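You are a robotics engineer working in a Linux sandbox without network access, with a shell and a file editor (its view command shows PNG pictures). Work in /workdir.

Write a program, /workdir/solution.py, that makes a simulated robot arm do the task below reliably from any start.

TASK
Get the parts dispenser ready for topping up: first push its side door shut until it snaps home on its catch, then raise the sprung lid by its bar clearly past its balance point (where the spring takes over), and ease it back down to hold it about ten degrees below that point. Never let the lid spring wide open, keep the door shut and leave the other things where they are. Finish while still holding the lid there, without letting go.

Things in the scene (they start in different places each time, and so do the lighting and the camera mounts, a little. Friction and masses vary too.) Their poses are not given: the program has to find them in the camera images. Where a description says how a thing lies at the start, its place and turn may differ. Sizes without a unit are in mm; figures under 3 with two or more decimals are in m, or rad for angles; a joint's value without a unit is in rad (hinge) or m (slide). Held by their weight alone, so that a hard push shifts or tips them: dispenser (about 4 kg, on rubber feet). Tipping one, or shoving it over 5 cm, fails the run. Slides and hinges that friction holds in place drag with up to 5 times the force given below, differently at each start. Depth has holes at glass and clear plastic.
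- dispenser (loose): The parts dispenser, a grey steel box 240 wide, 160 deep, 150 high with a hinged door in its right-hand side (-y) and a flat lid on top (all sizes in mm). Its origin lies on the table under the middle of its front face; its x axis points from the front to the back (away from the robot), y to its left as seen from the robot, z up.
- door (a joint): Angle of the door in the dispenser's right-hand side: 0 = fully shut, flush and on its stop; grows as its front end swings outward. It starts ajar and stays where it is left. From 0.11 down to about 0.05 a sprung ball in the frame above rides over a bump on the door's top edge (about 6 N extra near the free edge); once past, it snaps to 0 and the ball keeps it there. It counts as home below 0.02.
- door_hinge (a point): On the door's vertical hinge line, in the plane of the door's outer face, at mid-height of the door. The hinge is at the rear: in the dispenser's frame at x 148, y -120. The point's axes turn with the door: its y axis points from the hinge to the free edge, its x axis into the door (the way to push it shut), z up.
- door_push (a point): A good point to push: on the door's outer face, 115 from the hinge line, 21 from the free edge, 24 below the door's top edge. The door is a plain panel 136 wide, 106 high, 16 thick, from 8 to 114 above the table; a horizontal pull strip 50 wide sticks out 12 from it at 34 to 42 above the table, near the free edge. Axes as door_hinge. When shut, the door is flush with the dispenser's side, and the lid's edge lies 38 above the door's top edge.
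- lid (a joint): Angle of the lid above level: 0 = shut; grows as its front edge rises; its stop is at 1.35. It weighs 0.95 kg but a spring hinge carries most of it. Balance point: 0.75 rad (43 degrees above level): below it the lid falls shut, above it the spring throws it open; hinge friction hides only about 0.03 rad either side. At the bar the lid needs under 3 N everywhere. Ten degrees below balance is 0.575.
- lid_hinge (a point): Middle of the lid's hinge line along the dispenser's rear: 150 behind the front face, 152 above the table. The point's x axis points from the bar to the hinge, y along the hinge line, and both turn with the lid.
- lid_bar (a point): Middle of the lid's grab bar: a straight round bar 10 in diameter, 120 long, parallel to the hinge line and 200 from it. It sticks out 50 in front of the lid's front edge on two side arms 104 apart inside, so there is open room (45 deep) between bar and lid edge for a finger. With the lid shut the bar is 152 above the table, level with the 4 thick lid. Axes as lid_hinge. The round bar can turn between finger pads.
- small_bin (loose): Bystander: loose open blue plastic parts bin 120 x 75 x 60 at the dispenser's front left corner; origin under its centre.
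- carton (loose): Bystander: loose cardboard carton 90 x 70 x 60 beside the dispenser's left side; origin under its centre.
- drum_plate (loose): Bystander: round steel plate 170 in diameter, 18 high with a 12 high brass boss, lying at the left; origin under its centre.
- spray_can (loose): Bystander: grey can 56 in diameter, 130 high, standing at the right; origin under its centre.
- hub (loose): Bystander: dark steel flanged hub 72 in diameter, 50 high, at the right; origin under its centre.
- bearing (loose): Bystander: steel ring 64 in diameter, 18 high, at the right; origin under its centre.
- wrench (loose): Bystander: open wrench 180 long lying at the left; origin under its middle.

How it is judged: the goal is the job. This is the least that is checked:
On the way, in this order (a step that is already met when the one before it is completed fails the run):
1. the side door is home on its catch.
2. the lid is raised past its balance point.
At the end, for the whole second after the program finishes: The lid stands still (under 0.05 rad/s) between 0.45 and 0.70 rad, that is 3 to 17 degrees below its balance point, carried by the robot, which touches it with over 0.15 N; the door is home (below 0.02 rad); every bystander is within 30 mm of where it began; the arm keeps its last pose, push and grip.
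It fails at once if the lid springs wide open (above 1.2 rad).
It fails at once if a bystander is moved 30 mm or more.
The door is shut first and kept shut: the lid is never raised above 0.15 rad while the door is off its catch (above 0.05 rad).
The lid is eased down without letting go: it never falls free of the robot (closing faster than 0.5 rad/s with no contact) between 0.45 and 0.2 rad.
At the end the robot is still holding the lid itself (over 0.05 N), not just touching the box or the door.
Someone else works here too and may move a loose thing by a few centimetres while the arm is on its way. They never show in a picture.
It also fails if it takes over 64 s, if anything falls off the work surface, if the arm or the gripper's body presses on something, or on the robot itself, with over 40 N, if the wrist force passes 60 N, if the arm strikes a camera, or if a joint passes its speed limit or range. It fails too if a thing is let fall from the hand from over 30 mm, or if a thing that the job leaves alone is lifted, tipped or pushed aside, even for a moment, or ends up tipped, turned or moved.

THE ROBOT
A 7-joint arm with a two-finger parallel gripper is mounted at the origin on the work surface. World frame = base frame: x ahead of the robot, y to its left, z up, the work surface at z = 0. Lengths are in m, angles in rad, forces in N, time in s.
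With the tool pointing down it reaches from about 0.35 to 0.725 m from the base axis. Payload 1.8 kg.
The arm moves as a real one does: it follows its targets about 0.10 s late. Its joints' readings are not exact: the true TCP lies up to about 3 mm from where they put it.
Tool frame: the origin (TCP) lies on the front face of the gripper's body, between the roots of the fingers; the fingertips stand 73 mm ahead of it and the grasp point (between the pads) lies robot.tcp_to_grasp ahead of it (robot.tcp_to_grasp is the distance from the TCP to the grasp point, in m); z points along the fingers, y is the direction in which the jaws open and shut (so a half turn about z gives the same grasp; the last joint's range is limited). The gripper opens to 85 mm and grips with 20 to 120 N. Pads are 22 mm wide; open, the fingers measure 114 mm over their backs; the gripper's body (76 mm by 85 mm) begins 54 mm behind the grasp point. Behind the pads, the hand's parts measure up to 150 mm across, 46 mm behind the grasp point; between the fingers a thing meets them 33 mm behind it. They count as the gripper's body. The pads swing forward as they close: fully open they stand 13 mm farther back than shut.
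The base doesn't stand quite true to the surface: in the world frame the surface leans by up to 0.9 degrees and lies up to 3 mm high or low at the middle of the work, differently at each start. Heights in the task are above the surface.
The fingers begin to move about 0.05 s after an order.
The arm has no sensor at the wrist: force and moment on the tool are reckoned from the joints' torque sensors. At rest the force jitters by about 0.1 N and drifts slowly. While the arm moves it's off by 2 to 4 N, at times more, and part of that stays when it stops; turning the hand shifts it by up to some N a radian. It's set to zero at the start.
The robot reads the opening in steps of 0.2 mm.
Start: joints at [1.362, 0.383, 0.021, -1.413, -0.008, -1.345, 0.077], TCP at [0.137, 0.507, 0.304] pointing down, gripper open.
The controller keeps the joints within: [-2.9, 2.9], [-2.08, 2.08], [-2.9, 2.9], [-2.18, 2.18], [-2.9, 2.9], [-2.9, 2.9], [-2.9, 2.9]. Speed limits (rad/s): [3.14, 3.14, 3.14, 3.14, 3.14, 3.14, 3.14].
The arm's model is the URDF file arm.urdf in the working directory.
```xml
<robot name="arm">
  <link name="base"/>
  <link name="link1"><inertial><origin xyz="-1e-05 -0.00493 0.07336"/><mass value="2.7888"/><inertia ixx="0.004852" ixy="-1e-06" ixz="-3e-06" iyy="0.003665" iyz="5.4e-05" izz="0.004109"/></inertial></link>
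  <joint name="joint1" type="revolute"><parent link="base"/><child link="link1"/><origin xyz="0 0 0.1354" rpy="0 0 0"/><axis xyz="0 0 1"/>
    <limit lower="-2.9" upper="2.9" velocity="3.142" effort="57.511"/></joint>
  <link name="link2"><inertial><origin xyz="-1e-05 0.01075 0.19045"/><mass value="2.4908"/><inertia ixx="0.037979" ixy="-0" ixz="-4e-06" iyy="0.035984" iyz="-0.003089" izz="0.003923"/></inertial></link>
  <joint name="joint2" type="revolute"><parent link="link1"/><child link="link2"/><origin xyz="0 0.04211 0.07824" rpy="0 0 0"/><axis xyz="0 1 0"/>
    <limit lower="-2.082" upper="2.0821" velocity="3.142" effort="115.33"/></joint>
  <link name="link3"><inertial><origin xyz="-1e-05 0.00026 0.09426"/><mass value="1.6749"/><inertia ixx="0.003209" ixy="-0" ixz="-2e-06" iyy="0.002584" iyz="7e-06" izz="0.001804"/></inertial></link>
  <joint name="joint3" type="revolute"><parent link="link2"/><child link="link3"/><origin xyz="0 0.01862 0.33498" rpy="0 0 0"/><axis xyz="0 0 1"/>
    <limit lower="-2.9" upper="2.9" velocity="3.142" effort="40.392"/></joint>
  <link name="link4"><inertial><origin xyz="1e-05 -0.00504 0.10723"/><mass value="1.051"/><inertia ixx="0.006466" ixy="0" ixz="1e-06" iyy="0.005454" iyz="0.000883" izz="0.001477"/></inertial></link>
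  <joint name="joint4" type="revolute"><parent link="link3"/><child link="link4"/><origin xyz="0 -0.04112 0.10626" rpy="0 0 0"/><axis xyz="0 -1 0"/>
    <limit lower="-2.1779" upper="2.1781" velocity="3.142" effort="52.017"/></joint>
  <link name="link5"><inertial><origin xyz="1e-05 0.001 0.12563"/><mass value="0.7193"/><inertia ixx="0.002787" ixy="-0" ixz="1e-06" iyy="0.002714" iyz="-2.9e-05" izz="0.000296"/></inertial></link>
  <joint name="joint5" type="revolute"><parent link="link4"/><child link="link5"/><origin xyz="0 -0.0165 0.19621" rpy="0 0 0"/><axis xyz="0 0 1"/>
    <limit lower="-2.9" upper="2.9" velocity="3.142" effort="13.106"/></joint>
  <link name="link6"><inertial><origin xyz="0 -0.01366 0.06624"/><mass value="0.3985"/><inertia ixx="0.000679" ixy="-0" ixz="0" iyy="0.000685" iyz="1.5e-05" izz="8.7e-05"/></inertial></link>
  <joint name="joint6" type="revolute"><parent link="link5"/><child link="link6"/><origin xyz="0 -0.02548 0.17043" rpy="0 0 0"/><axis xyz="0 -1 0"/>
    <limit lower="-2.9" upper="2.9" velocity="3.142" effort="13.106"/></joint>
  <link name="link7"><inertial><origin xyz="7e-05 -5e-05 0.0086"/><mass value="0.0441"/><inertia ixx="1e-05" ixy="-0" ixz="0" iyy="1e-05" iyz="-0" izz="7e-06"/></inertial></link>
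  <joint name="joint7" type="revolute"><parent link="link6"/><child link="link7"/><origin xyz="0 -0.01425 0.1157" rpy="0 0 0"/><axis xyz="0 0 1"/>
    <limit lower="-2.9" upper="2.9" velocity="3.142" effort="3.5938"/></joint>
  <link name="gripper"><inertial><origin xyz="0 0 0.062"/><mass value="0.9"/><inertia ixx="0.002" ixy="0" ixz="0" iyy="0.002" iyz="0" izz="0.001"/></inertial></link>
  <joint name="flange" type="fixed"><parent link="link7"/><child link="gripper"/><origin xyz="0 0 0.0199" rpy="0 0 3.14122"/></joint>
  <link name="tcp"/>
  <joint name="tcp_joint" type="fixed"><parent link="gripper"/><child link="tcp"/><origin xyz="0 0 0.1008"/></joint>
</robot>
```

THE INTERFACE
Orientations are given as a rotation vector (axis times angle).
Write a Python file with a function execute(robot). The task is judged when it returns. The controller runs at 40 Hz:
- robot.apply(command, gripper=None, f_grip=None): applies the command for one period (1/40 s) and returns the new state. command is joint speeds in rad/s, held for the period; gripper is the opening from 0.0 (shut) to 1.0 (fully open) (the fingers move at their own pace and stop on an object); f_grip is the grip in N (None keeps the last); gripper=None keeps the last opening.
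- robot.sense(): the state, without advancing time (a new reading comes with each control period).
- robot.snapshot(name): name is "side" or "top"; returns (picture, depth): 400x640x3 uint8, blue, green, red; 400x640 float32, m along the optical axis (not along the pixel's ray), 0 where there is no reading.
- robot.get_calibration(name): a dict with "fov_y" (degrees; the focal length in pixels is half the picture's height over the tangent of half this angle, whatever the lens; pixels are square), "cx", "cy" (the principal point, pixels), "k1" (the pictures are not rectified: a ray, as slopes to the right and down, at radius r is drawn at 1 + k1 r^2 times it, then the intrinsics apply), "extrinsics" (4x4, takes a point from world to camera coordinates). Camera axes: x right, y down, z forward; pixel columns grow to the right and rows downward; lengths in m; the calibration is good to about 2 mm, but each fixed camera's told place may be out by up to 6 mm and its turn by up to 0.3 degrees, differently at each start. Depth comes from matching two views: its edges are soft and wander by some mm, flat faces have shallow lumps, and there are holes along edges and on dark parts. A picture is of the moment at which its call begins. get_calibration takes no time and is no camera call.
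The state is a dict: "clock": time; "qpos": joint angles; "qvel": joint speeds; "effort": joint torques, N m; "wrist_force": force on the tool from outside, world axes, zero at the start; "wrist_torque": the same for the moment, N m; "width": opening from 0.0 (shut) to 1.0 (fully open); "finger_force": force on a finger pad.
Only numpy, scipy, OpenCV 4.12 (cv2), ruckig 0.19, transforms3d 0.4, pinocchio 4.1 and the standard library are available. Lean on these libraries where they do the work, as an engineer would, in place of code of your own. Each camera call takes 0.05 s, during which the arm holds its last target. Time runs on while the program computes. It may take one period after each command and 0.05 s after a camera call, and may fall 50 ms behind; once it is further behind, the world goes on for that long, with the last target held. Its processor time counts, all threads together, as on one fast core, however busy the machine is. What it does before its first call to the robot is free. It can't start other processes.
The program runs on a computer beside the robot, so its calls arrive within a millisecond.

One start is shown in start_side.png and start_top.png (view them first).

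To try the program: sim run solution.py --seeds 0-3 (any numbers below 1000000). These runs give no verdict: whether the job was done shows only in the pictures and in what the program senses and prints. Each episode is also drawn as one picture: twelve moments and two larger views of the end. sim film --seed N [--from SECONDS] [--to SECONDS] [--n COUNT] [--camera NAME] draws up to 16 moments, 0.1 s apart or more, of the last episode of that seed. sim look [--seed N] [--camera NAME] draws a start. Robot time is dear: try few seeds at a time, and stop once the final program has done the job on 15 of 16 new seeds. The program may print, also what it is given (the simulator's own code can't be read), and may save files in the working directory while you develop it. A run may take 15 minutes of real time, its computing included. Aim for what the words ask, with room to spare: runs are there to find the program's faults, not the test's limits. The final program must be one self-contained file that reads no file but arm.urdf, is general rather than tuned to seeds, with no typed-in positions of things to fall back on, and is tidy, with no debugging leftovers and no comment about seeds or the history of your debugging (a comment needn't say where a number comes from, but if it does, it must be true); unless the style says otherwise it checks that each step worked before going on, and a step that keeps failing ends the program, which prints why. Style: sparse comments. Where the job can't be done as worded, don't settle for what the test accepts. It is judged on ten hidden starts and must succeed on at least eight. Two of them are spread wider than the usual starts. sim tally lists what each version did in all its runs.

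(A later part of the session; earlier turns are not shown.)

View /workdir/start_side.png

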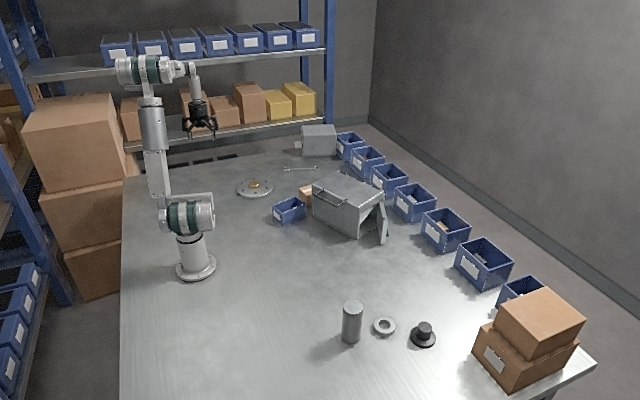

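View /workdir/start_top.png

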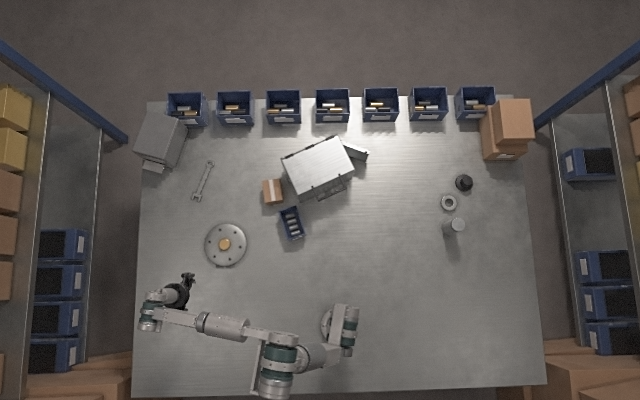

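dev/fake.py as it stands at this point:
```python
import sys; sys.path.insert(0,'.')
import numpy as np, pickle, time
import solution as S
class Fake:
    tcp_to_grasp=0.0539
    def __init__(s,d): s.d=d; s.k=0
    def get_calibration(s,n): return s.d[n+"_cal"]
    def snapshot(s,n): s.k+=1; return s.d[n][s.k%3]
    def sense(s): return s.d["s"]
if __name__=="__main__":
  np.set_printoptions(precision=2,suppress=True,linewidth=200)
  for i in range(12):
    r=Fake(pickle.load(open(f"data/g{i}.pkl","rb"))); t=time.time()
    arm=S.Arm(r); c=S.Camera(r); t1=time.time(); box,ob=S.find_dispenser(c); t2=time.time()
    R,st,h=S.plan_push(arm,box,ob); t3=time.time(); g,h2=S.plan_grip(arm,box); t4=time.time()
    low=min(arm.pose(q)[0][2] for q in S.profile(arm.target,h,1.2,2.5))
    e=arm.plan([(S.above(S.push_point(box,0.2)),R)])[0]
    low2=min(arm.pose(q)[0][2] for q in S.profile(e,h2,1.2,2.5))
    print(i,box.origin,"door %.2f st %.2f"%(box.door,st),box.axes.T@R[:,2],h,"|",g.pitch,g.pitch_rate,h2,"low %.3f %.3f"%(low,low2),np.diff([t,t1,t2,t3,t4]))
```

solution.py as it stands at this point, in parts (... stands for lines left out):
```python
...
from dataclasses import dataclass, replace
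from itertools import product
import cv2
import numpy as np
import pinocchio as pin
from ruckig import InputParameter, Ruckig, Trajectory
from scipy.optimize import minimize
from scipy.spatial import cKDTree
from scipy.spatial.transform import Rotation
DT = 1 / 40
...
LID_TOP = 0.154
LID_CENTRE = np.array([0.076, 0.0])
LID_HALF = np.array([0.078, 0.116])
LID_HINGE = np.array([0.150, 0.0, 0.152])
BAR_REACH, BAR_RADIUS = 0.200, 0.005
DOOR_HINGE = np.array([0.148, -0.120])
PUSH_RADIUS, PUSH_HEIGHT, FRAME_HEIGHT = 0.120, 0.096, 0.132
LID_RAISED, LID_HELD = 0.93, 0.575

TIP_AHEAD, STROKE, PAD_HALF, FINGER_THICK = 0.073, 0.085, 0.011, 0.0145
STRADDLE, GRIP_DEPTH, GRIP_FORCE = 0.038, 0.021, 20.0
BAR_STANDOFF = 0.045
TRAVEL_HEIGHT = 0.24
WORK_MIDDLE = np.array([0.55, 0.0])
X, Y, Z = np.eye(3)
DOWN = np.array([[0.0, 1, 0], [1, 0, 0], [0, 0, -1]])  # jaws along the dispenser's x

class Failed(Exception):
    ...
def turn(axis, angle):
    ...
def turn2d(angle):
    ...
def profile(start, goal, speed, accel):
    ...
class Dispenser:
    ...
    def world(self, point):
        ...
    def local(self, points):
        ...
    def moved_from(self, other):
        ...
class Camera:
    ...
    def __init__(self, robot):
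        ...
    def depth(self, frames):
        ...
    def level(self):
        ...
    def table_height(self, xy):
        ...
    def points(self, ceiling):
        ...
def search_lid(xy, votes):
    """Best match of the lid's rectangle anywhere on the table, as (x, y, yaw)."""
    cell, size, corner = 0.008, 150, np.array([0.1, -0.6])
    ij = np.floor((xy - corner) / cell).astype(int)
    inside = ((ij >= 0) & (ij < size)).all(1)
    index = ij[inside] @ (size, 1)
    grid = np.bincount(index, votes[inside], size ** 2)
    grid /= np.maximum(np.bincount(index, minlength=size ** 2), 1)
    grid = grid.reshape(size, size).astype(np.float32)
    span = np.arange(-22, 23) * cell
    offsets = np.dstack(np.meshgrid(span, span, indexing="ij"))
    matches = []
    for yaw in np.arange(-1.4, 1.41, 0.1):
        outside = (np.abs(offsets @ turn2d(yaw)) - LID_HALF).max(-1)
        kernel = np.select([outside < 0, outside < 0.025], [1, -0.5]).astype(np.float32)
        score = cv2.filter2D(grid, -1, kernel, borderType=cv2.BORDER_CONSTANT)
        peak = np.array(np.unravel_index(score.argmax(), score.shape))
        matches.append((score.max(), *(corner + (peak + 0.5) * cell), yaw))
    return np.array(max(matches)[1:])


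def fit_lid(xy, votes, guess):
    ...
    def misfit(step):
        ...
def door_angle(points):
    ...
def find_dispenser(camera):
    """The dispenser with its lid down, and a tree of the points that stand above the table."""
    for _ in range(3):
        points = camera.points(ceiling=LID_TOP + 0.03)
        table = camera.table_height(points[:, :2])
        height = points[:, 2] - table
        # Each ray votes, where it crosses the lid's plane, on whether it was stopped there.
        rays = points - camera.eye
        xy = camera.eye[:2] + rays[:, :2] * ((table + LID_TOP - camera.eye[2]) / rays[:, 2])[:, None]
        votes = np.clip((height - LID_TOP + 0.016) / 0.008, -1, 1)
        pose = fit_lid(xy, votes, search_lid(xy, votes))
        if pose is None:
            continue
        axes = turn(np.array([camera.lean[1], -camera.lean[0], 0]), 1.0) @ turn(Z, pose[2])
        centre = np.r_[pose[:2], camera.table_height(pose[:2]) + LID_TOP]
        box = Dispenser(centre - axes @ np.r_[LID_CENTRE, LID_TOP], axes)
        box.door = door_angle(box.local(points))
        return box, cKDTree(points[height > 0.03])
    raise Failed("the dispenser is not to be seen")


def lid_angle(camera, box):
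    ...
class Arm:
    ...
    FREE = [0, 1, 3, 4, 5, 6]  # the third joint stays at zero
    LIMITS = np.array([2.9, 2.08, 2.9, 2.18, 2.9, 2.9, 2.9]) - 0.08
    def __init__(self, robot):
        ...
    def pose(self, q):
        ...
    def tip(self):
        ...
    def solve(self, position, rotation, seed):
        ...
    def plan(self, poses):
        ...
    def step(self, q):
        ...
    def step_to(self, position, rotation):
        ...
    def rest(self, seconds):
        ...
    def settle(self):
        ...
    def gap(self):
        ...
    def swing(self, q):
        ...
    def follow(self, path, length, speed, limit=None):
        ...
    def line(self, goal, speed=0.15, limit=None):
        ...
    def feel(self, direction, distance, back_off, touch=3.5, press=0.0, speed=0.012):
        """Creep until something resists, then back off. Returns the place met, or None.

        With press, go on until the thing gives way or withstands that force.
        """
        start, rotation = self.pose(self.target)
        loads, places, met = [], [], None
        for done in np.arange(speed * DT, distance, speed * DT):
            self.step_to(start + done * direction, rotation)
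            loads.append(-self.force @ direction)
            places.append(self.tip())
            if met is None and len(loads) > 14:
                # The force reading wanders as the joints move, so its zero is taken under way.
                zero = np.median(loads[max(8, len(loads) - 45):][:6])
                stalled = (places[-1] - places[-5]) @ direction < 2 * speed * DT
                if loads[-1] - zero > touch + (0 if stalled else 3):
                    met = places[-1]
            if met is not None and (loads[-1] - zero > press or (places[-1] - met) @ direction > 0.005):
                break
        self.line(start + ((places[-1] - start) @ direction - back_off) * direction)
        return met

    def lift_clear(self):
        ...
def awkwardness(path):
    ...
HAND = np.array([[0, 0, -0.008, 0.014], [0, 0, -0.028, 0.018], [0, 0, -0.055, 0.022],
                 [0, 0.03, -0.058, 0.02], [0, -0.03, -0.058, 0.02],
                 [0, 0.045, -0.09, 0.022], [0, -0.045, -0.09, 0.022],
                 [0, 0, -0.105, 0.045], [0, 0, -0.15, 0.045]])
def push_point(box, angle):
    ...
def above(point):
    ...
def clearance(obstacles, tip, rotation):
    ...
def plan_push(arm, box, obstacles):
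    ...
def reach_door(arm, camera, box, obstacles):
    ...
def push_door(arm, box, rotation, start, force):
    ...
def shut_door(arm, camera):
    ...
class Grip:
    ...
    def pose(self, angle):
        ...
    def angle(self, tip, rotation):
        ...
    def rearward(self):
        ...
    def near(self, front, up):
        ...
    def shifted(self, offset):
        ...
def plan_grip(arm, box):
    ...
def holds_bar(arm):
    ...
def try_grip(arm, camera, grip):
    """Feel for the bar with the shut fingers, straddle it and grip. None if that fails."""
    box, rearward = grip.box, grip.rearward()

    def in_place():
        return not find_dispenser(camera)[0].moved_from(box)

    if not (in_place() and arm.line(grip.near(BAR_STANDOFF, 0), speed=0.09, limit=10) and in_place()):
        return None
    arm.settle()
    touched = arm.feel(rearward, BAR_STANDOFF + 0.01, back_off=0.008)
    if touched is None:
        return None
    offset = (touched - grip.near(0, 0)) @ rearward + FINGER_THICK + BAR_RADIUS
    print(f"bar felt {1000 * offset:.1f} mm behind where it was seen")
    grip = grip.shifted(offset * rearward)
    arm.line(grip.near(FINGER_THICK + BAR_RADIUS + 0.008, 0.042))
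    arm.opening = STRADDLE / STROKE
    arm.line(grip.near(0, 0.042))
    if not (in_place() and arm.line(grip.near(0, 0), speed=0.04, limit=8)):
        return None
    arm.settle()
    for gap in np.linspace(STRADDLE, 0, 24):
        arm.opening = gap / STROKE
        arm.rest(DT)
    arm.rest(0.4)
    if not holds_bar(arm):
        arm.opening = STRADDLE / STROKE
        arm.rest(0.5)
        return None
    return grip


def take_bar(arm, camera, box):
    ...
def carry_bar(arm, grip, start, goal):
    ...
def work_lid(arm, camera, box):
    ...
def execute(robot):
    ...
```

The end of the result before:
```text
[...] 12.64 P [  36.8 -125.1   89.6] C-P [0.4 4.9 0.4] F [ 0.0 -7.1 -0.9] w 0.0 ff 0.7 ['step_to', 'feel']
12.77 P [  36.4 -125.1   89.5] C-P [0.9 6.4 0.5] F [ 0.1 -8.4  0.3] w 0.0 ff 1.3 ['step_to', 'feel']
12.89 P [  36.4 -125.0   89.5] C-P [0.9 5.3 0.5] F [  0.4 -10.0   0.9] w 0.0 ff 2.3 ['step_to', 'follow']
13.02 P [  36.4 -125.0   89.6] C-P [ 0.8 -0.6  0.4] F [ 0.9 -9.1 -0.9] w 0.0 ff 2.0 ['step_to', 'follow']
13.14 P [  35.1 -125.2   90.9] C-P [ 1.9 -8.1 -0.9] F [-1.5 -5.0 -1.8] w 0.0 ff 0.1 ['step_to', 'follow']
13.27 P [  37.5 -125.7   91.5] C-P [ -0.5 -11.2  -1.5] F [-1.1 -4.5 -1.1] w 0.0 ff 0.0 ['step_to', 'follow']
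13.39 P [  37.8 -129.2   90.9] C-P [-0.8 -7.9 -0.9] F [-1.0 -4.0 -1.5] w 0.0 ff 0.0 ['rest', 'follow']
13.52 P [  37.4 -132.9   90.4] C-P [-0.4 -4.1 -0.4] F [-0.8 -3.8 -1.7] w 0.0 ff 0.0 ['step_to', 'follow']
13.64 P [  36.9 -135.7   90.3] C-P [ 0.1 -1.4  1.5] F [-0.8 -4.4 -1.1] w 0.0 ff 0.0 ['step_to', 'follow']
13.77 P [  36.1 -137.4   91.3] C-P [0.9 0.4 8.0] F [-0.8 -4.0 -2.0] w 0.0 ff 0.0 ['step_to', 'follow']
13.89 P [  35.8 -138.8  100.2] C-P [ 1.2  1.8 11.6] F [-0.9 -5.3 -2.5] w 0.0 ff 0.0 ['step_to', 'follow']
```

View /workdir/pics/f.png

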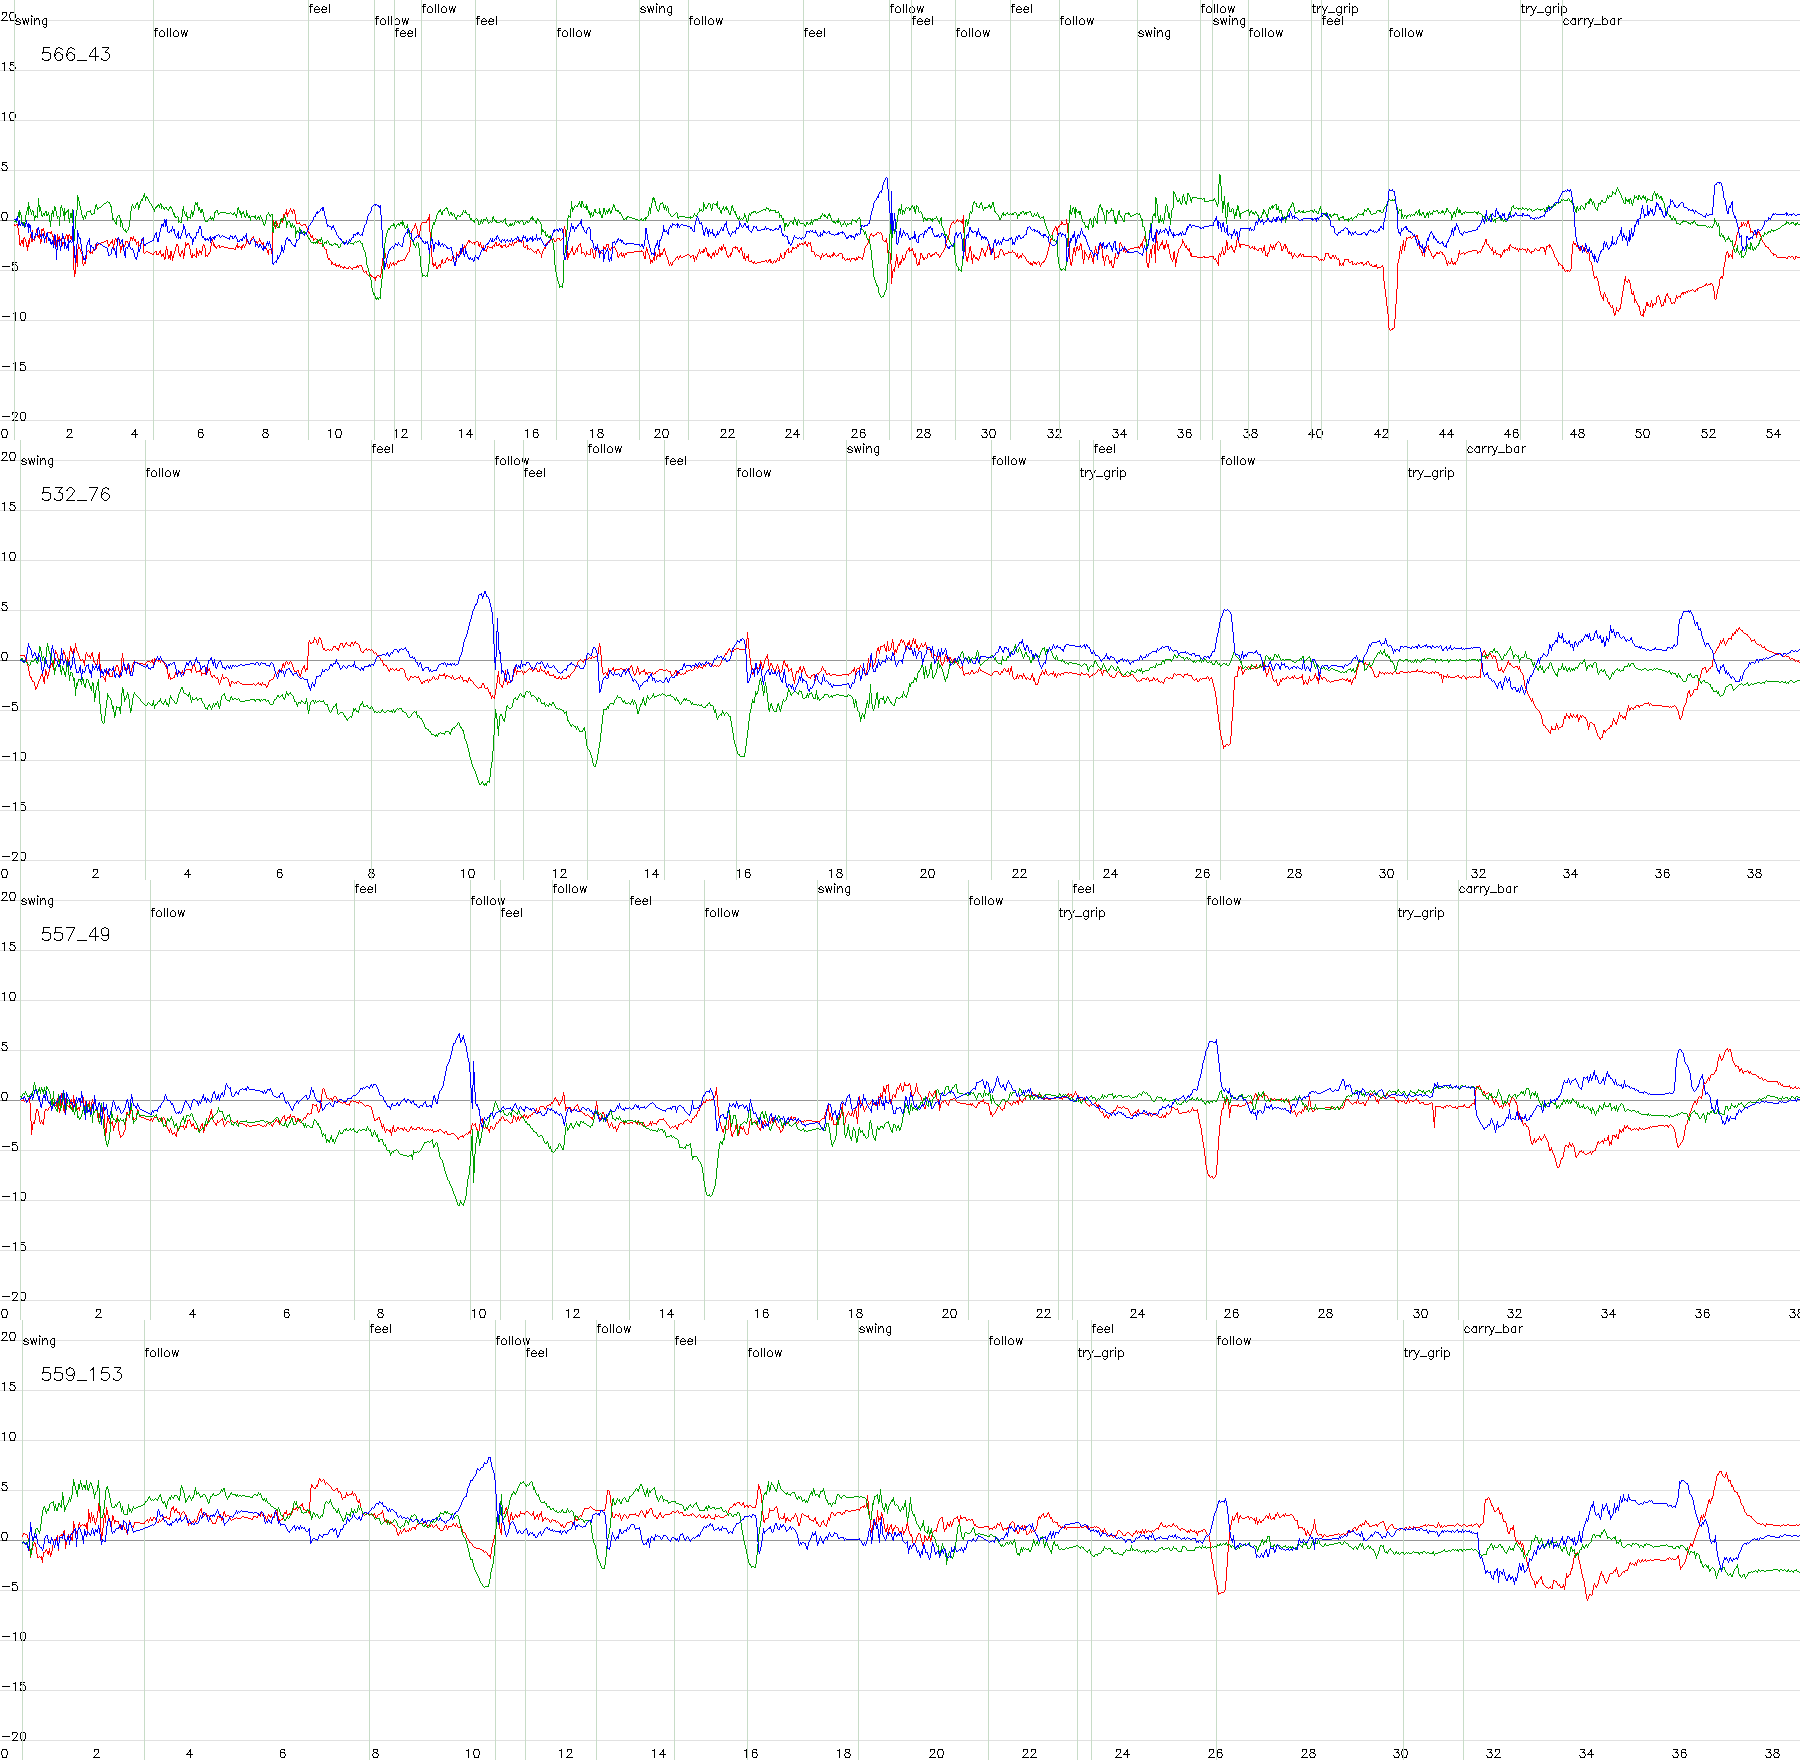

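```bash
cd /workdir; python3 - <<'E'
s=open("solution.py").read()
def sub(a,b):
    global s
    assert s.count(a)==1,a
    s=s.replace(a,b)
sub("0.011, 0.0145","0.011, 0.0137")
sub('"""Best match of the lid\'s rectangle anywhere on the table, as (x, y, yaw)."""','"""Best match of the lid\'s rectangle anywhere within reach, as (x, y, yaw)."""')
sub("""    matches = []
""","""    in_reach = np.hypot(*(corner[:, None, None] + cell * np.indices(grid.shape))) < 0.85
    matches = []
""")
sub("borderType=cv2.BORDER_CONSTANT)","borderType=cv2.BORDER_CONSTANT) * in_reach")
sub("""    if not (in_place() and arm.line(grip.near(BAR_STANDOFF, 0), speed=0.09, limit=10) and in_place()):
        return None
""","""    in_front = in_place() and arm.line(grip.near(BAR_STANDOFF, 0), speed=0.09, limit=10)
    if not (in_front and in_place()):
        return None
""")
sub("""        xy = camera.eye[:2] + rays[:, :2] * ((table + LID_TOP - camera.eye[2]) / rays[:, 2])[:, None]
""","""        share = (table + LID_TOP - camera.eye[2]) / rays[:, 2]
        xy = camera.eye[:2] + rays[:, :2] * share[:, None]
""")
sub("""            if met is not None and (loads[-1] - zero > press or (places[-1] - met) @ direction > 0.005):
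                break
""","""            if met is not None:
                gave_way = (places[-1] - met) @ direction > 0.005
                if gave_way or loads[-1] - zero > press:
                    break
""")
sub("LID_RAISED, LID_HELD = 0.93, 0.575\n\n","LID_RAISED, LID_HELD = 0.93, 0.575\n\n# Hand and work area.\n")
open("solution.py","w").write(s)
E
cat solution.py; OMP_NUM_THREADS=1 python3 dev/fake.py | cut -c1-50; sim run solution.py --seeds 100-103
```

```text
"""Shut the dispenser's side door, raise its lid past balance and hold it just below."""
from dataclasses import dataclass, replace
from itertools import product

import cv2
import numpy as np
import pinocchio as pin
from ruckig import InputParameter, Ruckig, Trajectory
from scipy.optimize import minimize
from scipy.spatial import cKDTree
from scipy.spatial.transform import Rotation

DT = 1 / 40

# Dispenser geometry, in its own frame.
LID_TOP = 0.154
LID_CENTRE = np.array([0.076, 0.0])
LID_HALF = np.array([0.078, 0.116])
LID_HINGE = np.array([0.150, 0.0, 0.152])
BAR_REACH, BAR_RADIUS = 0.200, 0.005
DOOR_HINGE = np.array([0.148, -0.120])
PUSH_RADIUS, PUSH_HEIGHT, FRAME_HEIGHT = 0.120, 0.096, 0.132
LID_RAISED, LID_HELD = 0.93, 0.575

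# Hand and work area.
TIP_AHEAD, STROKE, PAD_HALF, FINGER_THICK = 0.073, 0.085, 0.011, 0.0137
STRADDLE, GRIP_DEPTH, GRIP_FORCE = 0.038, 0.021, 20.0
BAR_STANDOFF = 0.045
TRAVEL_HEIGHT = 0.24
WORK_MIDDLE = np.array([0.55, 0.0])
X, Y, Z = np.eye(3)
DOWN = np.array([[0.0, 1, 0], [1, 0, 0], [0, 0, -1]])  # jaws along the dispenser's x


class Failed(Exception):
    pass


def turn(axis, angle):
    return Rotation.from_rotvec(axis * angle).as_matrix()


def turn2d(angle):
    return np.array([[np.cos(angle), -np.sin(angle)], [np.sin(angle), np.cos(angle)]])


def profile(start, goal, speed, accel):
    """Jerk-limited rest-to-rest motion, one row per control period."""
    start, goal = np.atleast_1d(start), np.atleast_1d(goal)
    n = len(start)
    request, motion = InputParameter(n), Trajectory(n)
    request.current_position, request.target_position = list(start), list(goal)
    request.max_velocity, request.max_acceleration = [speed] * n, [accel] * n
    request.max_jerk = [8 * accel] * n
    Ruckig(n).calculate(request, motion)
    times = np.minimum(np.arange(DT, motion.duration + 1.001 * DT, DT), motion.duration)
    return np.array([motion.at_time(t)[0] for t in times])


# ---------------------------------------------------------------- vision

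@dataclass
class Dispenser:
    origin: np.ndarray
    axes: np.ndarray
    door: float = 0.0

    def world(self, point):
        return self.origin + self.axes @ point

    def local(self, points):
        return (points - self.origin) @ self.axes

    def moved_from(self, other):
        marks = np.array([[-0.05, 0, 0], [0.15, -0.12, 0], [0.04, -0.16, 0]])
        return max(np.linalg.norm(self.world(m) - other.world(m)) for m in marks) > 0.008


class Camera:
    """The top camera: gives points over the work area, levelled on the table."""

    def __init__(self, robot):
        self.robot = robot
        cal = robot.get_calibration("top")
        rows, cols = 400, 640
        focal = rows / 2 / np.tan(np.radians(cal["fov_y"]) / 2)
        u, v = np.meshgrid(np.arange(cols), np.arange(rows))
        slope = drawn = np.dstack([u - cal["cx"], v - cal["cy"]]) / focal
        for _ in range(3):
            slope = drawn / (1 + cal["k1"] * (slope ** 2).sum(-1, keepdims=True))
        pose = np.linalg.inv(cal["extrinsics"])
        self.eye = pose[:3, 3]
        self.rays = np.dstack([slope, np.ones((rows, cols))]) @ pose[:3, :3].T
        reach = (0.08 - self.eye[2]) / np.minimum(self.rays[..., 2], -1e-3)
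        x, y = (self.eye[i] + self.rays[..., i] * reach for i in range(2))
        self.area = (x > 0.2) & (x < 1.1) & (np.abs(y) < 0.6)
        self.scale, self.lean = 1.0, np.zeros(2)
        self.level()

    def depth(self, frames):
        stack = np.array([self.robot.snapshot("top")[1] for _ in range(frames)])
        seen = (stack > 0).sum(0)
        return np.where(seen > frames / 2, stack.sum(0) / np.maximum(seen, 1), 0)

    def level(self):
        """Fit the table: gives its lean and the depth's scale error."""
        depth = self.depth(2)
        valid = self.area & (depth > 0)
        p = self.eye + self.rays[valid][::3] * depth[valid][::3, None]
        p = p[(p[:, 0] < 0.8) & (np.abs(p[:, 2]) < 0.05)]
        design = np.c_[p[:, :2] - WORK_MIDDLE, np.ones(len(p))]
        keep = np.ones(len(p), bool)
        for tolerance in (0.02, 0.012, 0.008, 0.008, 0.008):
            plane = np.linalg.lstsq(design[keep], p[keep, 2], rcond=None)[0]
            keep = np.abs(design @ plane - p[:, 2]) < tolerance
        self.scale, self.lean = self.eye[2] / (self.eye[2] - plane[2]), plane[:2]

    def table_height(self, xy):
        return (xy - WORK_MIDDLE) @ self.lean

    def points(self, ceiling):
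        """World points, without those at or next to anything higher than the ceiling."""
        depth = self.depth(4) * self.scale
        tall = (depth > 0) & (self.eye[2] + self.rays[..., 2] * depth > ceiling)
        hidden = cv2.dilate(tall.astype(np.uint8), np.ones((7, 7), np.uint8)) > 0
        valid = self.area & (depth > 0) & ~hidden
        return self.eye + self.rays[valid] * depth[valid, None]


def search_lid(xy, votes):
    """Best match of the lid's rectangle anywhere within reach, as (x, y, yaw)."""
    cell, size, corner = 0.008, 150, np.array([0.1, -0.6])
    ij = np.floor((xy - corner) / cell).astype(int)
    inside = ((ij >= 0) & (ij < size)).all(1)
    index = ij[inside] @ (size, 1)
    grid = np.bincount(index, votes[inside], size ** 2)
    grid /= np.maximum(np.bincount(index, minlength=size ** 2), 1)
    grid = grid.reshape(size, size).astype(np.float32)
    span = np.arange(-22, 23) * cell
    offsets = np.dstack(np.meshgrid(span, span, indexing="ij"))
    in_reach = np.hypot(*(corner[:, None, None] + cell * np.indices(grid.shape))) < 0.85
    matches = []
    for yaw in np.arange(-1.4, 1.41, 0.1):
        outside = (np.abs(offsets @ turn2d(yaw)) - LID_HALF).max(-1)
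        kernel = np.select([outside < 0, outside < 0.025], [1, -0.5]).astype(np.float32)
        score = cv2.filter2D(grid, -1, kernel, borderType=cv2.BORDER_CONSTANT) * in_reach
        peak = np.array(np.unravel_index(score.argmax(), score.shape))
        matches.append((score.max(), *(corner + (peak + 0.5) * cell), yaw))
    return np.array(max(matches)[1:])


def fit_lid(xy, votes, guess):
    """Refined (x, y, yaw) of the lid's outline, or None if it is not really there."""
    outside = (np.abs((xy - guess[:2]) @ turn2d(guess[2])) - LID_HALF).max(1)
    interior = votes[outside < -0.01]
    if len(interior) < 400 or interior.mean() < 0.7:
        return None
    rim = np.abs(outside) < 0.035
    xy, votes, unit = xy[rim], votes[rim], np.array([0.01, 0.01, 0.1])

    def misfit(step):
        pose = guess + step * unit
        beyond = np.abs((xy - pose[:2]) @ turn2d(pose[2])) - LID_HALF
        covered = (0.5 - 0.5 * np.tanh(beyond / 0.004)).prod(1)
        return ((2 * covered - 1 - votes) ** 2).sum()

    fit = minimize(misfit, np.zeros(3), method="BFGS", options={"gtol": 0.01})
    return guess + fit.x * unit if fit.fun < 0.35 * len(votes) else None


def door_angle(points):
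    """Angle of the door from its top edge seen from above; 0 if none sticks out."""
    offset = points[:, :2] - DOOR_HINGE
    radius = np.hypot(*offset.T)
    edge = ((radius > 0.07) & (radius < 0.135) & (offset[:, 1] < -0.006)
            & (points[:, 2] > 0.095) & (points[:, 2] < 0.125))
    angles = np.arctan2(-offset[edge, 1], -offset[edge, 0]) + 0.008 / radius[edge]
    angles = angles[angles < 1.7]
    if len(angles) < 12:
        return 0.0
    agree = np.abs(angles[:, None] - angles) < 0.1
    return float(np.median(angles[agree[agree.sum(1).argmax()]]))


def find_dispenser(camera):
    """The dispenser with its lid down, and a tree of the points that stand above the table."""
    for _ in range(3):
        points = camera.points(ceiling=LID_TOP + 0.03)
        table = camera.table_height(points[:, :2])
        height = points[:, 2] - table
        # Each ray votes, where it crosses the lid's plane, on whether it was stopped there.
        rays = points - camera.eye
        share = (table + LID_TOP - camera.eye[2]) / rays[:, 2]
        xy = camera.eye[:2] + rays[:, :2] * share[:, None]
        votes = np.clip((height - LID_TOP + 0.016) / 0.008, -1, 1)
        pose = fit_lid(xy, votes, search_lid(xy, votes))
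        if pose is None:
            continue
        axes = turn(np.array([camera.lean[1], -camera.lean[0], 0]), 1.0) @ turn(Z, pose[2])
        centre = np.r_[pose[:2], camera.table_height(pose[:2]) + LID_TOP]
        box = Dispenser(centre - axes @ np.r_[LID_CENTRE, LID_TOP], axes)
        box.door = door_angle(box.local(points))
        return box, cKDTree(points[height > 0.03])
    raise Failed("the dispenser is not to be seen")


def lid_angle(camera, box):
    """Angle of the raised lid, or None if too little of it is in view."""
    offset = box.local(camera.points(ceiling=0.32)) - LID_HINGE
    radius = np.hypot(offset[:, 0], offset[:, 2])
    panel = ((np.abs(offset[:, 1]) < 0.105) & (radius > 0.05) & (radius < 0.13)
             & (offset[:, 2] > -0.015))
    angles = np.arctan2(offset[panel, 2], -offset[panel, 0]) - 0.002 / radius[panel]
    return float(np.median(angles)) if len(angles) > 50 else None


# ---------------------------------------------------------------- arm

class Arm:
    """Joint-target control. Poses are those of the point between the shut fingertips."""

    FREE = [0, 1, 3, 4, 5, 6]  # the third joint stays at zero
    LIMITS = np.array([2.9, 2.08, 2.9, 2.18, 2.9, 2.9, 2.9]) - 0.08

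    def __init__(self, robot):
        self.robot = robot
        self.model = pin.buildModelFromUrdf("arm.urdf")
        self.data = self.model.createData()
        self.tcp = self.model.getFrameId("tcp")
        self.state = robot.sense()
        self.target = np.array(self.state["qpos"])
        self.trim, self.trim_sent = np.zeros(7), np.zeros(7)
        self.force, self.force_zero = np.array(self.state["wrist_force"]), np.zeros(3)
        self.opening = None

    def pose(self, q):
        pin.framesForwardKinematics(self.model, self.data, q)
        frame = self.data.oMf[self.tcp]
        return frame.translation + TIP_AHEAD * frame.rotation[:, 2], frame.rotation.copy()

    def tip(self):
        return self.pose(np.array(self.state["qpos"]))[0]

    def solve(self, position, rotation, seed):
        """Joint angles near the seed for a pose, or None."""
        q = seed.copy()
        q[2] = 0.0
        goal = position - TIP_AHEAD * rotation[:, 2]
        for _ in range(40):
            jacobian = pin.computeFrameJacobian(
                self.model, self.data, q, self.tcp, pin.LOCAL_WORLD_ALIGNED)[:, self.FREE]
            frame = pin.updateFramePlacement(self.model, self.data, self.tcp)
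            error = np.r_[goal - frame.translation, pin.log3(rotation @ frame.rotation.T)]
            if np.abs(error).max() < 1e-5:
                return q if (np.abs(q) < self.LIMITS).all() and q[3] < -0.2 else None
            step = np.linalg.solve(jacobian.T @ jacobian + 1e-5 * np.eye(6), jacobian.T @ error)
            q[self.FREE] += step * min(1, 0.4 / np.abs(step).max())
        return None

    def plan(self, poses):
        """Joint angles through the poses, elbow up, or None if one is out of reach."""
        position, rotation = poses[0]
        q = np.array([np.arctan2(position[1], position[0]), 0.45, 0, -1.4, 0, -1.3, 0])
        roll = self.pose(q)[1].T @ rotation
        q[6] = np.arctan2(roll[1, 0] - roll[0, 1], roll[0, 0] + roll[1, 1])
        path = []
        for pose in poses:
            q = self.solve(*pose, q)
            if q is None:
                return None
            path.append(q)
        return np.array(path)

    def step(self, q):
        speed = np.clip((q - self.target) / DT, -2.0, 2.0)
        self.target = self.target + speed * DT
        speed += (self.trim - self.trim_sent) / DT
        self.trim_sent = self.trim
        self.state = self.robot.apply(speed, gripper=self.opening, f_grip=GRIP_FORCE)
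        self.force = 0.5 * self.force + 0.5 * (self.state["wrist_force"] - self.force_zero)

    def step_to(self, position, rotation):
        q = self.solve(position, rotation, self.target)
        if q is None:
            raise Failed("the path leaves the arm's reach")
        self.step(q)

    def rest(self, seconds):
        for _ in range(round(seconds / DT)):
            self.step(self.target)

    def settle(self):
        """Trim out the joints' offset and zero the force. Only for when nothing is touched."""
        self.rest(0.15)
        self.trim = self.trim + np.clip(self.target - self.state["qpos"], -0.02, 0.02)
        self.rest(0.15)
        self.force, self.force_zero = np.zeros(3), self.force_zero + self.force

    def gap(self):
        return self.state["width"] * STROKE

    def swing(self, q):
        for waypoint in profile(self.target, q, 1.2, 2.5):
            self.step(waypoint)
        self.rest(0.1)
        self.settle()

    def follow(self, path, length, speed, limit=None):
        """Follow path(s), s from 0 to 1. False if a force over the limit stopped it."""
        start = self.force
        for (done,) in profile(0.0, max(length, 1e-6), speed, 0.4):
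            self.step_to(*path(done / max(length, 1e-6)))
            if limit is not None and np.linalg.norm(self.force - start) > limit:
                self.step_to(self.tip(), self.pose(self.target)[1])
                return False
        self.rest(0.15)
        return True

    def line(self, goal, speed=0.15, limit=None):
        start, rotation = self.pose(self.target)
        return self.follow(lambda s: (start + s * (goal - start), rotation),
                           np.linalg.norm(goal - start), speed, limit)

    def feel(self, direction, distance, back_off, touch=3.5, press=0.0, speed=0.012):
        """Creep until something resists, then back off. Returns the place met, or None.

        With press, go on until the thing gives way or withstands that force.
        """
        start, rotation = self.pose(self.target)
        loads, places, met = [], [], None
        for done in np.arange(speed * DT, distance, speed * DT):
            self.step_to(start + done * direction, rotation)
            loads.append(-self.force @ direction)
            places.append(self.tip())
            if met is None and len(loads) > 14:
                # The force reading wanders as the joints move, so its zero is taken under way.
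                zero = np.median(loads[max(8, len(loads) - 45):][:6])
                stalled = (places[-1] - places[-5]) @ direction < 2 * speed * DT
                if loads[-1] - zero > touch + (0 if stalled else 3):
                    met = places[-1]
            if met is not None:
                gave_way = (places[-1] - met) @ direction > 0.005
                if gave_way or loads[-1] - zero > press:
                    break
        self.line(start + ((places[-1] - start) @ direction - back_off) * direction)
        return met

    def lift_clear(self):
        position = self.pose(self.target)[0]
        self.line(np.r_[position[:2], max(position[2], TRAVEL_HEIGHT)])


def awkwardness(path):
    """Cost of a joint path: stretched or folded elbow, straight wrist, far-turned hand."""
    elbow = -path[:, 3]
    return (5 * max(0, 0.85 - elbow.min()) + 5 * max(0, elbow.max() - 1.95)
            + 3 * max(0, 0.5 - np.abs(path[:, 5]).min()) + 0.1 * np.abs(path[:, 6]).max())


# ---------------------------------------------------------------- door

# The shut hand as spheres (x, y, z, radius) about the fingertips, in tool axes.
HAND = np.array([[0, 0, -0.008, 0.014], [0, 0, -0.028, 0.018], [0, 0, -0.055, 0.022],
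                 [0, 0.03, -0.058, 0.02], [0, -0.03, -0.058, 0.02],
                 [0, 0.045, -0.09, 0.022], [0, -0.045, -0.09, 0.022],
                 [0, 0, -0.105, 0.045], [0, 0, -0.15, 0.045]])


def push_point(box, angle):
    """Where the fingertips are when they touch the door at this angle."""
    radius = np.interp(angle, (0.3, 0.8), (PUSH_RADIUS, PUSH_RADIUS - 0.015))
    xy = DOOR_HINGE + turn2d(angle) @ (-radius, -PAD_HALF)
    return box.world(np.r_[xy, PUSH_HEIGHT])


def above(point):
    return np.r_[point[:2], TRAVEL_HEIGHT]


def clearance(obstacles, tip, rotation):
    """Least room round the hand on the last of its way down to this place."""
    spheres = tip + HAND[:, :3] @ rotation.T
    return min((obstacles.query(spheres + rise * Z)[0] - HAND[:, 3]).min()
               for rise in (0, 0.025, 0.05))


def plan_push(arm, box, obstacles):
    """Hand attitude, start angle and hover joints for the door, clear of what is around."""
    options = []
    leans, margins = np.arange(-0.5, 1.01, 0.25), (0.25, 0.35, 0.45, 0.55)
    for lean, tilt, roll, margin in product(leans, (0.6, 0.45), (0, np.pi), margins):
        # Tilted towards the door, the gripper's body stays clear of the lid's edge.
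        rotation = box.axes @ turn(Y, -lean) @ turn(X, tilt) @ DOWN @ turn(Z, roll)
        start = max(box.door, 0.15) + margin
        tips = [push_point(box, angle) for angle in np.linspace(start, -0.3, 4)]
        path = arm.plan([(p, rotation) for p in [above(tips[0]), *tips, above(tips[-2])]])
        if path is not None:
            crowding = max(0, 0.018 - clearance(obstacles, tips[0], rotation))
            cost = (awkwardness(path) + 150 * crowding
                    + abs(lean) + 3 * abs(margin - 0.35) - 2 * tilt)
            options.append((cost, rotation, start, path[0]))
    if not options:
        raise Failed("the door is out of reach")
    return min(options, key=lambda option: option[0])[1:]


def reach_door(arm, camera, box, obstacles):
    """Bring the fingertips outside the door, starting afresh if things are moved."""
    for _ in range(4):
        rotation, start, hover = plan_push(arm, box, obstacles)
        tip = push_point(box, start)
        wanted = min(0.01, clearance(obstacles, tip, rotation) - 0.005)
        arm.swing(hover)
        seen, obstacles = find_dispenser(camera)
        if not seen.moved_from(box) and clearance(obstacles, tip, rotation) > wanted:
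            arrived = arm.line(tip, speed=0.09, limit=10)
            if arrived and not find_dispenser(camera)[0].moved_from(box):
                arm.settle()
                return box, rotation, start
            arm.lift_clear()
            seen, obstacles = find_dispenser(camera)
        print("the way to the door has changed: planning again")
        box = replace(seen, door=max(seen.door, box.door))
    raise Failed("the hand cannot get outside the door")


def push_door(arm, box, rotation, start, force):
    """Push the door over its catch. True if it then lies flush with the frame above it."""
    inward, up, near = box.axes[:, 1], box.axes[:, 2], 0.3
    arm.follow(lambda s: (push_point(box, start + s * (near - start)), rotation),
               PUSH_RADIUS * (start - near), speed=0.05, limit=10)
    # The box slides at little more than the catch's force: bear down, and stop at the snap.
    slant = inward * np.cos(0.2) - up * np.sin(0.2)
    if arm.feel(slant, 0.075, back_off=0.005, touch=4.5, press=force, speed=0.015) is None:
        return False
    door = arm.feel(inward, 0.035, back_off=0.012)
    if door is None:
        return False
    tip = arm.pose(arm.target)[0]
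    arm.line(tip + (FRAME_HEIGHT - box.local(tip)[2]) * up)
    frame = arm.feel(inward, 0.04, back_off=0.02)
    if frame is None:
        return False
    proud = (frame - door) @ inward
    print(f"door stands {1000 * proud:.1f} mm out from its frame")
    return abs(proud) < 0.003


def shut_door(arm, camera):
    arm.opening = 0.0
    box, obstacles = find_dispenser(camera)
    for force in (13, 16, 18):
        flush = push_door(arm, *reach_door(arm, camera, box, obstacles), force)
        arm.lift_clear()
        box, obstacles = find_dispenser(camera)
        if flush and box.door < 0.2:
            return box
        print("the door is not home")
    raise Failed("the door does not stay on its catch")


# ---------------------------------------------------------------- lid

@dataclass
class Grip:
    """Hand poses that carry the bar round its hinge. The bar turns between the pads."""
    box: Dispenser
    roll: float
    pitch: float
    pitch_rate: float

    def pose(self, angle):
        pitch = self.pitch + self.pitch_rate * angle
        rotation = self.box.axes @ turn(Y, -pitch) @ DOWN @ turn(Z, self.roll)
        bar = self.box.world(LID_HINGE + turn(Y, angle) @ (-BAR_REACH * X))
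        return bar + GRIP_DEPTH * rotation[:, 2], rotation

    def angle(self, tip, rotation):
        offset = self.box.local(tip - GRIP_DEPTH * rotation[:, 2]) - LID_HINGE
        return np.arctan2(offset[2], -offset[0])

    def rearward(self):
        return self.box.axes @ turn(Y, -self.pitch) @ X

    def near(self, front, up):
        """Fingertips this far in front of and above their place on the shut lid's bar."""
        tip, rotation = self.pose(0)
        return tip - front * self.rearward() - up * rotation[:, 2]

    def shifted(self, offset):
        return replace(self, box=replace(self.box, origin=self.box.origin + offset))


def plan_grip(arm, box):
    options = []
    for pitch, pitch_rate, roll in product((-0.15, 0, 0.15), (0, 0.2, 0.4), (0, np.pi)):
        grip = Grip(box, roll, pitch, pitch_rate)
        approach = [(grip.near(BAR_STANDOFF, up), grip.pose(0)[1]) for up in (0.11, 0)]
        path = arm.plan(approach + [grip.pose(a) for a in np.linspace(0, LID_RAISED + 0.1, 5)])
        if path is not None:
            options.append((awkwardness(path) + 4 * abs(pitch) + pitch_rate, grip, path[0]))
    if not options:
        raise Failed("the lid's bar is out of reach")
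    return min(options, key=lambda option: option[0])[1:]


def holds_bar(arm):
    return abs(arm.gap() - 2 * BAR_RADIUS) < 0.004 and arm.state["finger_force"] > 3


def try_grip(arm, camera, grip):
    """Feel for the bar with the shut fingers, straddle it and grip. None if that fails."""
    box, rearward = grip.box, grip.rearward()

    def in_place():
        return not find_dispenser(camera)[0].moved_from(box)

    in_front = in_place() and arm.line(grip.near(BAR_STANDOFF, 0), speed=0.09, limit=10)
    if not (in_front and in_place()):
        return None
    arm.settle()
    touched = arm.feel(rearward, BAR_STANDOFF + 0.01, back_off=0.008)
    if touched is None:
        return None
    offset = (touched - grip.near(0, 0)) @ rearward + FINGER_THICK + BAR_RADIUS
    print(f"bar felt {1000 * offset:.1f} mm behind where it was seen")
    grip = grip.shifted(offset * rearward)
    arm.line(grip.near(FINGER_THICK + BAR_RADIUS + 0.008, 0.042))
    arm.opening = STRADDLE / STROKE
    arm.line(grip.near(0, 0.042))
    if not (in_place() and arm.line(grip.near(0, 0), speed=0.04, limit=8)):
        return None
    arm.settle()
    for gap in np.linspace(STRADDLE, 0, 24):
        arm.opening = gap / STROKE
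        arm.rest(DT)
    arm.rest(0.4)
    if not holds_bar(arm):
        arm.opening = STRADDLE / STROKE
        arm.rest(0.5)
        return None
    return grip


def take_bar(arm, camera, box):
    for _ in range(4):
        grip, hover = plan_grip(arm, box)
        arm.opening = 0.0
        arm.swing(hover)
        grip = try_grip(arm, camera, grip)
        if grip is not None:
            return grip, box
        print("the bar is not where it was seen: looking again")
        arm.lift_clear()
        box = find_dispenser(camera)[0]
    raise Failed("the lid's bar cannot be gripped")


def carry_bar(arm, grip, start, goal):
    """Move the bar along its arc, giving way to forces that the hinge does not yield to."""
    for (angle,) in profile(start, goal, 0.3, 0.6):
        along = grip.box.axes @ turn(Y, angle) @ Z
        strain = arm.force - (arm.force @ along) * along
        size = np.linalg.norm(strain)
        if size > 3:
            grip = grip.shifted(0.0015 * DT * (size - 3) * strain / size)
        arm.step_to(*grip.pose(angle))
        if not holds_bar(arm):
            raise Failed("the bar slipped from the fingers")
        if np.linalg.norm(arm.force) > 30:
            raise Failed("the lid is jammed")
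    arm.rest(0.4)
    return grip


def work_lid(arm, camera, box):
    grip, box = take_bar(arm, camera, box)
    ordered = 0.0
    for goal in (LID_RAISED, LID_HELD):
        reached = ordered
        for _ in range(3):
            start, ordered = ordered, ordered + goal - reached
            grip = carry_bar(arm, grip, start, ordered)
            reached = grip.angle(arm.tip(), grip.pose(ordered)[1])
            if abs(reached - goal) < 0.04:
                break
        seen = lid_angle(camera, box)
        sighting = "hidden from the camera" if seen is None else f"{seen:.3f} by the camera"
        print(f"lid at {reached:.3f} rad by the arm, {sighting}")
        if abs(reached - goal) >= 0.04 or (seen is not None and abs(seen - goal) > 0.15):
            raise Failed(f"the lid does not come to {goal} rad")
    arm.rest(0.5)


def execute(robot):
    cv2.setNumThreads(1)
    arm, camera = Arm(robot), Camera(robot)
    try:
        work_lid(arm, camera, shut_door(arm, camera))
        print("done: door shut, lid held below its balance point")
    except Failed as reason:
        arm.rest(0.2)
        print(f"stopped: {reason}")
0 [0.54 0.05 0.  ] door 0.68 st 1.03 [-0.    0.56 
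1 [ 0.55  0.14 -0.  ] door 0.59 st 0.94 [ 0.56  0.
2 [ 0.48  0.08 -0.  ] door 0.39 st 0.74 [-0.    0.
3 [0.56 0.11 0.  ] door 0.49 st 0.84 [ 0.    0.56 
4 [0.59 0.06 0.  ] door 0.60 st 0.95 [ 0.2   0.56 
5 [0.59 0.19 0.  ] door 0.33 st 0.68 [-0.    0.56 
6 [0.53 0.08 0.  ] door 0.74 st 1.09 [ 0.2   0.56 
7 [0.56 0.05 0.  ] door 0.49 st 0.84 [ 0.2   0.56 
8 [ 0.56  0.15 -0.  ] door 0.72 st 1.07 [ 0.56  0.
9 [ 0.55  0.07 -0.  ] door 0.66 st 1.01 [ 0.56  0.
10 [ 0.6  -0.03 -0.  ] door 0.56 st 0.91 [ 0.4   0
11 [ 0.52 -0.04  0.  ] door 0.40 st 0.75 [-0.    0
seed 100: ran (41.18 s, 0.15 s of it while the program computed)
  peaks (forces smoothed over 0.04 s; joint_speed as a share of its limit): {'wrist_N': 9.96, 'joint_speed': 0.39}
  printed:
    door stands -0.2 mm out from its frame
    bar felt 7.1 mm behind where it was seen
    lid at 0.930 rad by the arm, 0.890 by the camera
    lid at 0.575 rad by the arm, 0.555 by the camera
    done: door shut, lid held below its balance point
seed 101: ran (39.97 s, 0.17 s of it while the program computed)
  peaks (forces smoothed over 0.04 s; joint_speed as a share of its limit): {'wrist_N': 10.82, 'joint_speed': 0.39}
  printed:
    door stands -0.1 mm out from its frame
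    bar felt 3.7 mm behind where it was seen
    lid at 0.929 rad by the arm, 0.924 by the camera
    lid at 0.575 rad by the arm, 0.586 by the camera
    done: door shut, lid held below its balance point
seed 102: ran (39.58 s, 0.18 s of it while the program computed)
  peaks (forces smoothed over 0.04 s; joint_speed as a share of its limit): {'wrist_N': 11.43, 'joint_speed': 0.4}
  printed:
    door stands 0.2 mm out from its frame
    bar felt 0.3 mm behind where it was seen
    lid at 0.929 rad by the arm, 0.949 by the camera
    lid at 0.575 rad by the arm, 0.586 by the camera
    done: door shut, lid held below its balance point
seed 103: ran (37.61 s, 0.18 s of it while the program computed)
  peaks (forces smoothed over 0.04 s; joint_speed as a share of its limit): {'wrist_N': 9.39, 'joint_speed': 0.41}
  printed:
    door stands 0.0 mm out from its frame
    bar felt -3.0 mm behind where it was seen
    lid at 0.929 rad by the arm, 0.938 by the camera
    lid at 0.576 rad by the arm, 0.582 by the camera
    done: door shut, lid held below its balance point
seed 100 drawn, picture: /workdir/pics/film_27_100.png
seed 101 drawn, picture: /workdir/pics/film_27_101.png
seed 102 drawn, picture: /workdir/pics/film_27_102.png
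seed 103 drawn, picture: /workdir/pics/film_27_103.png
4 run
```

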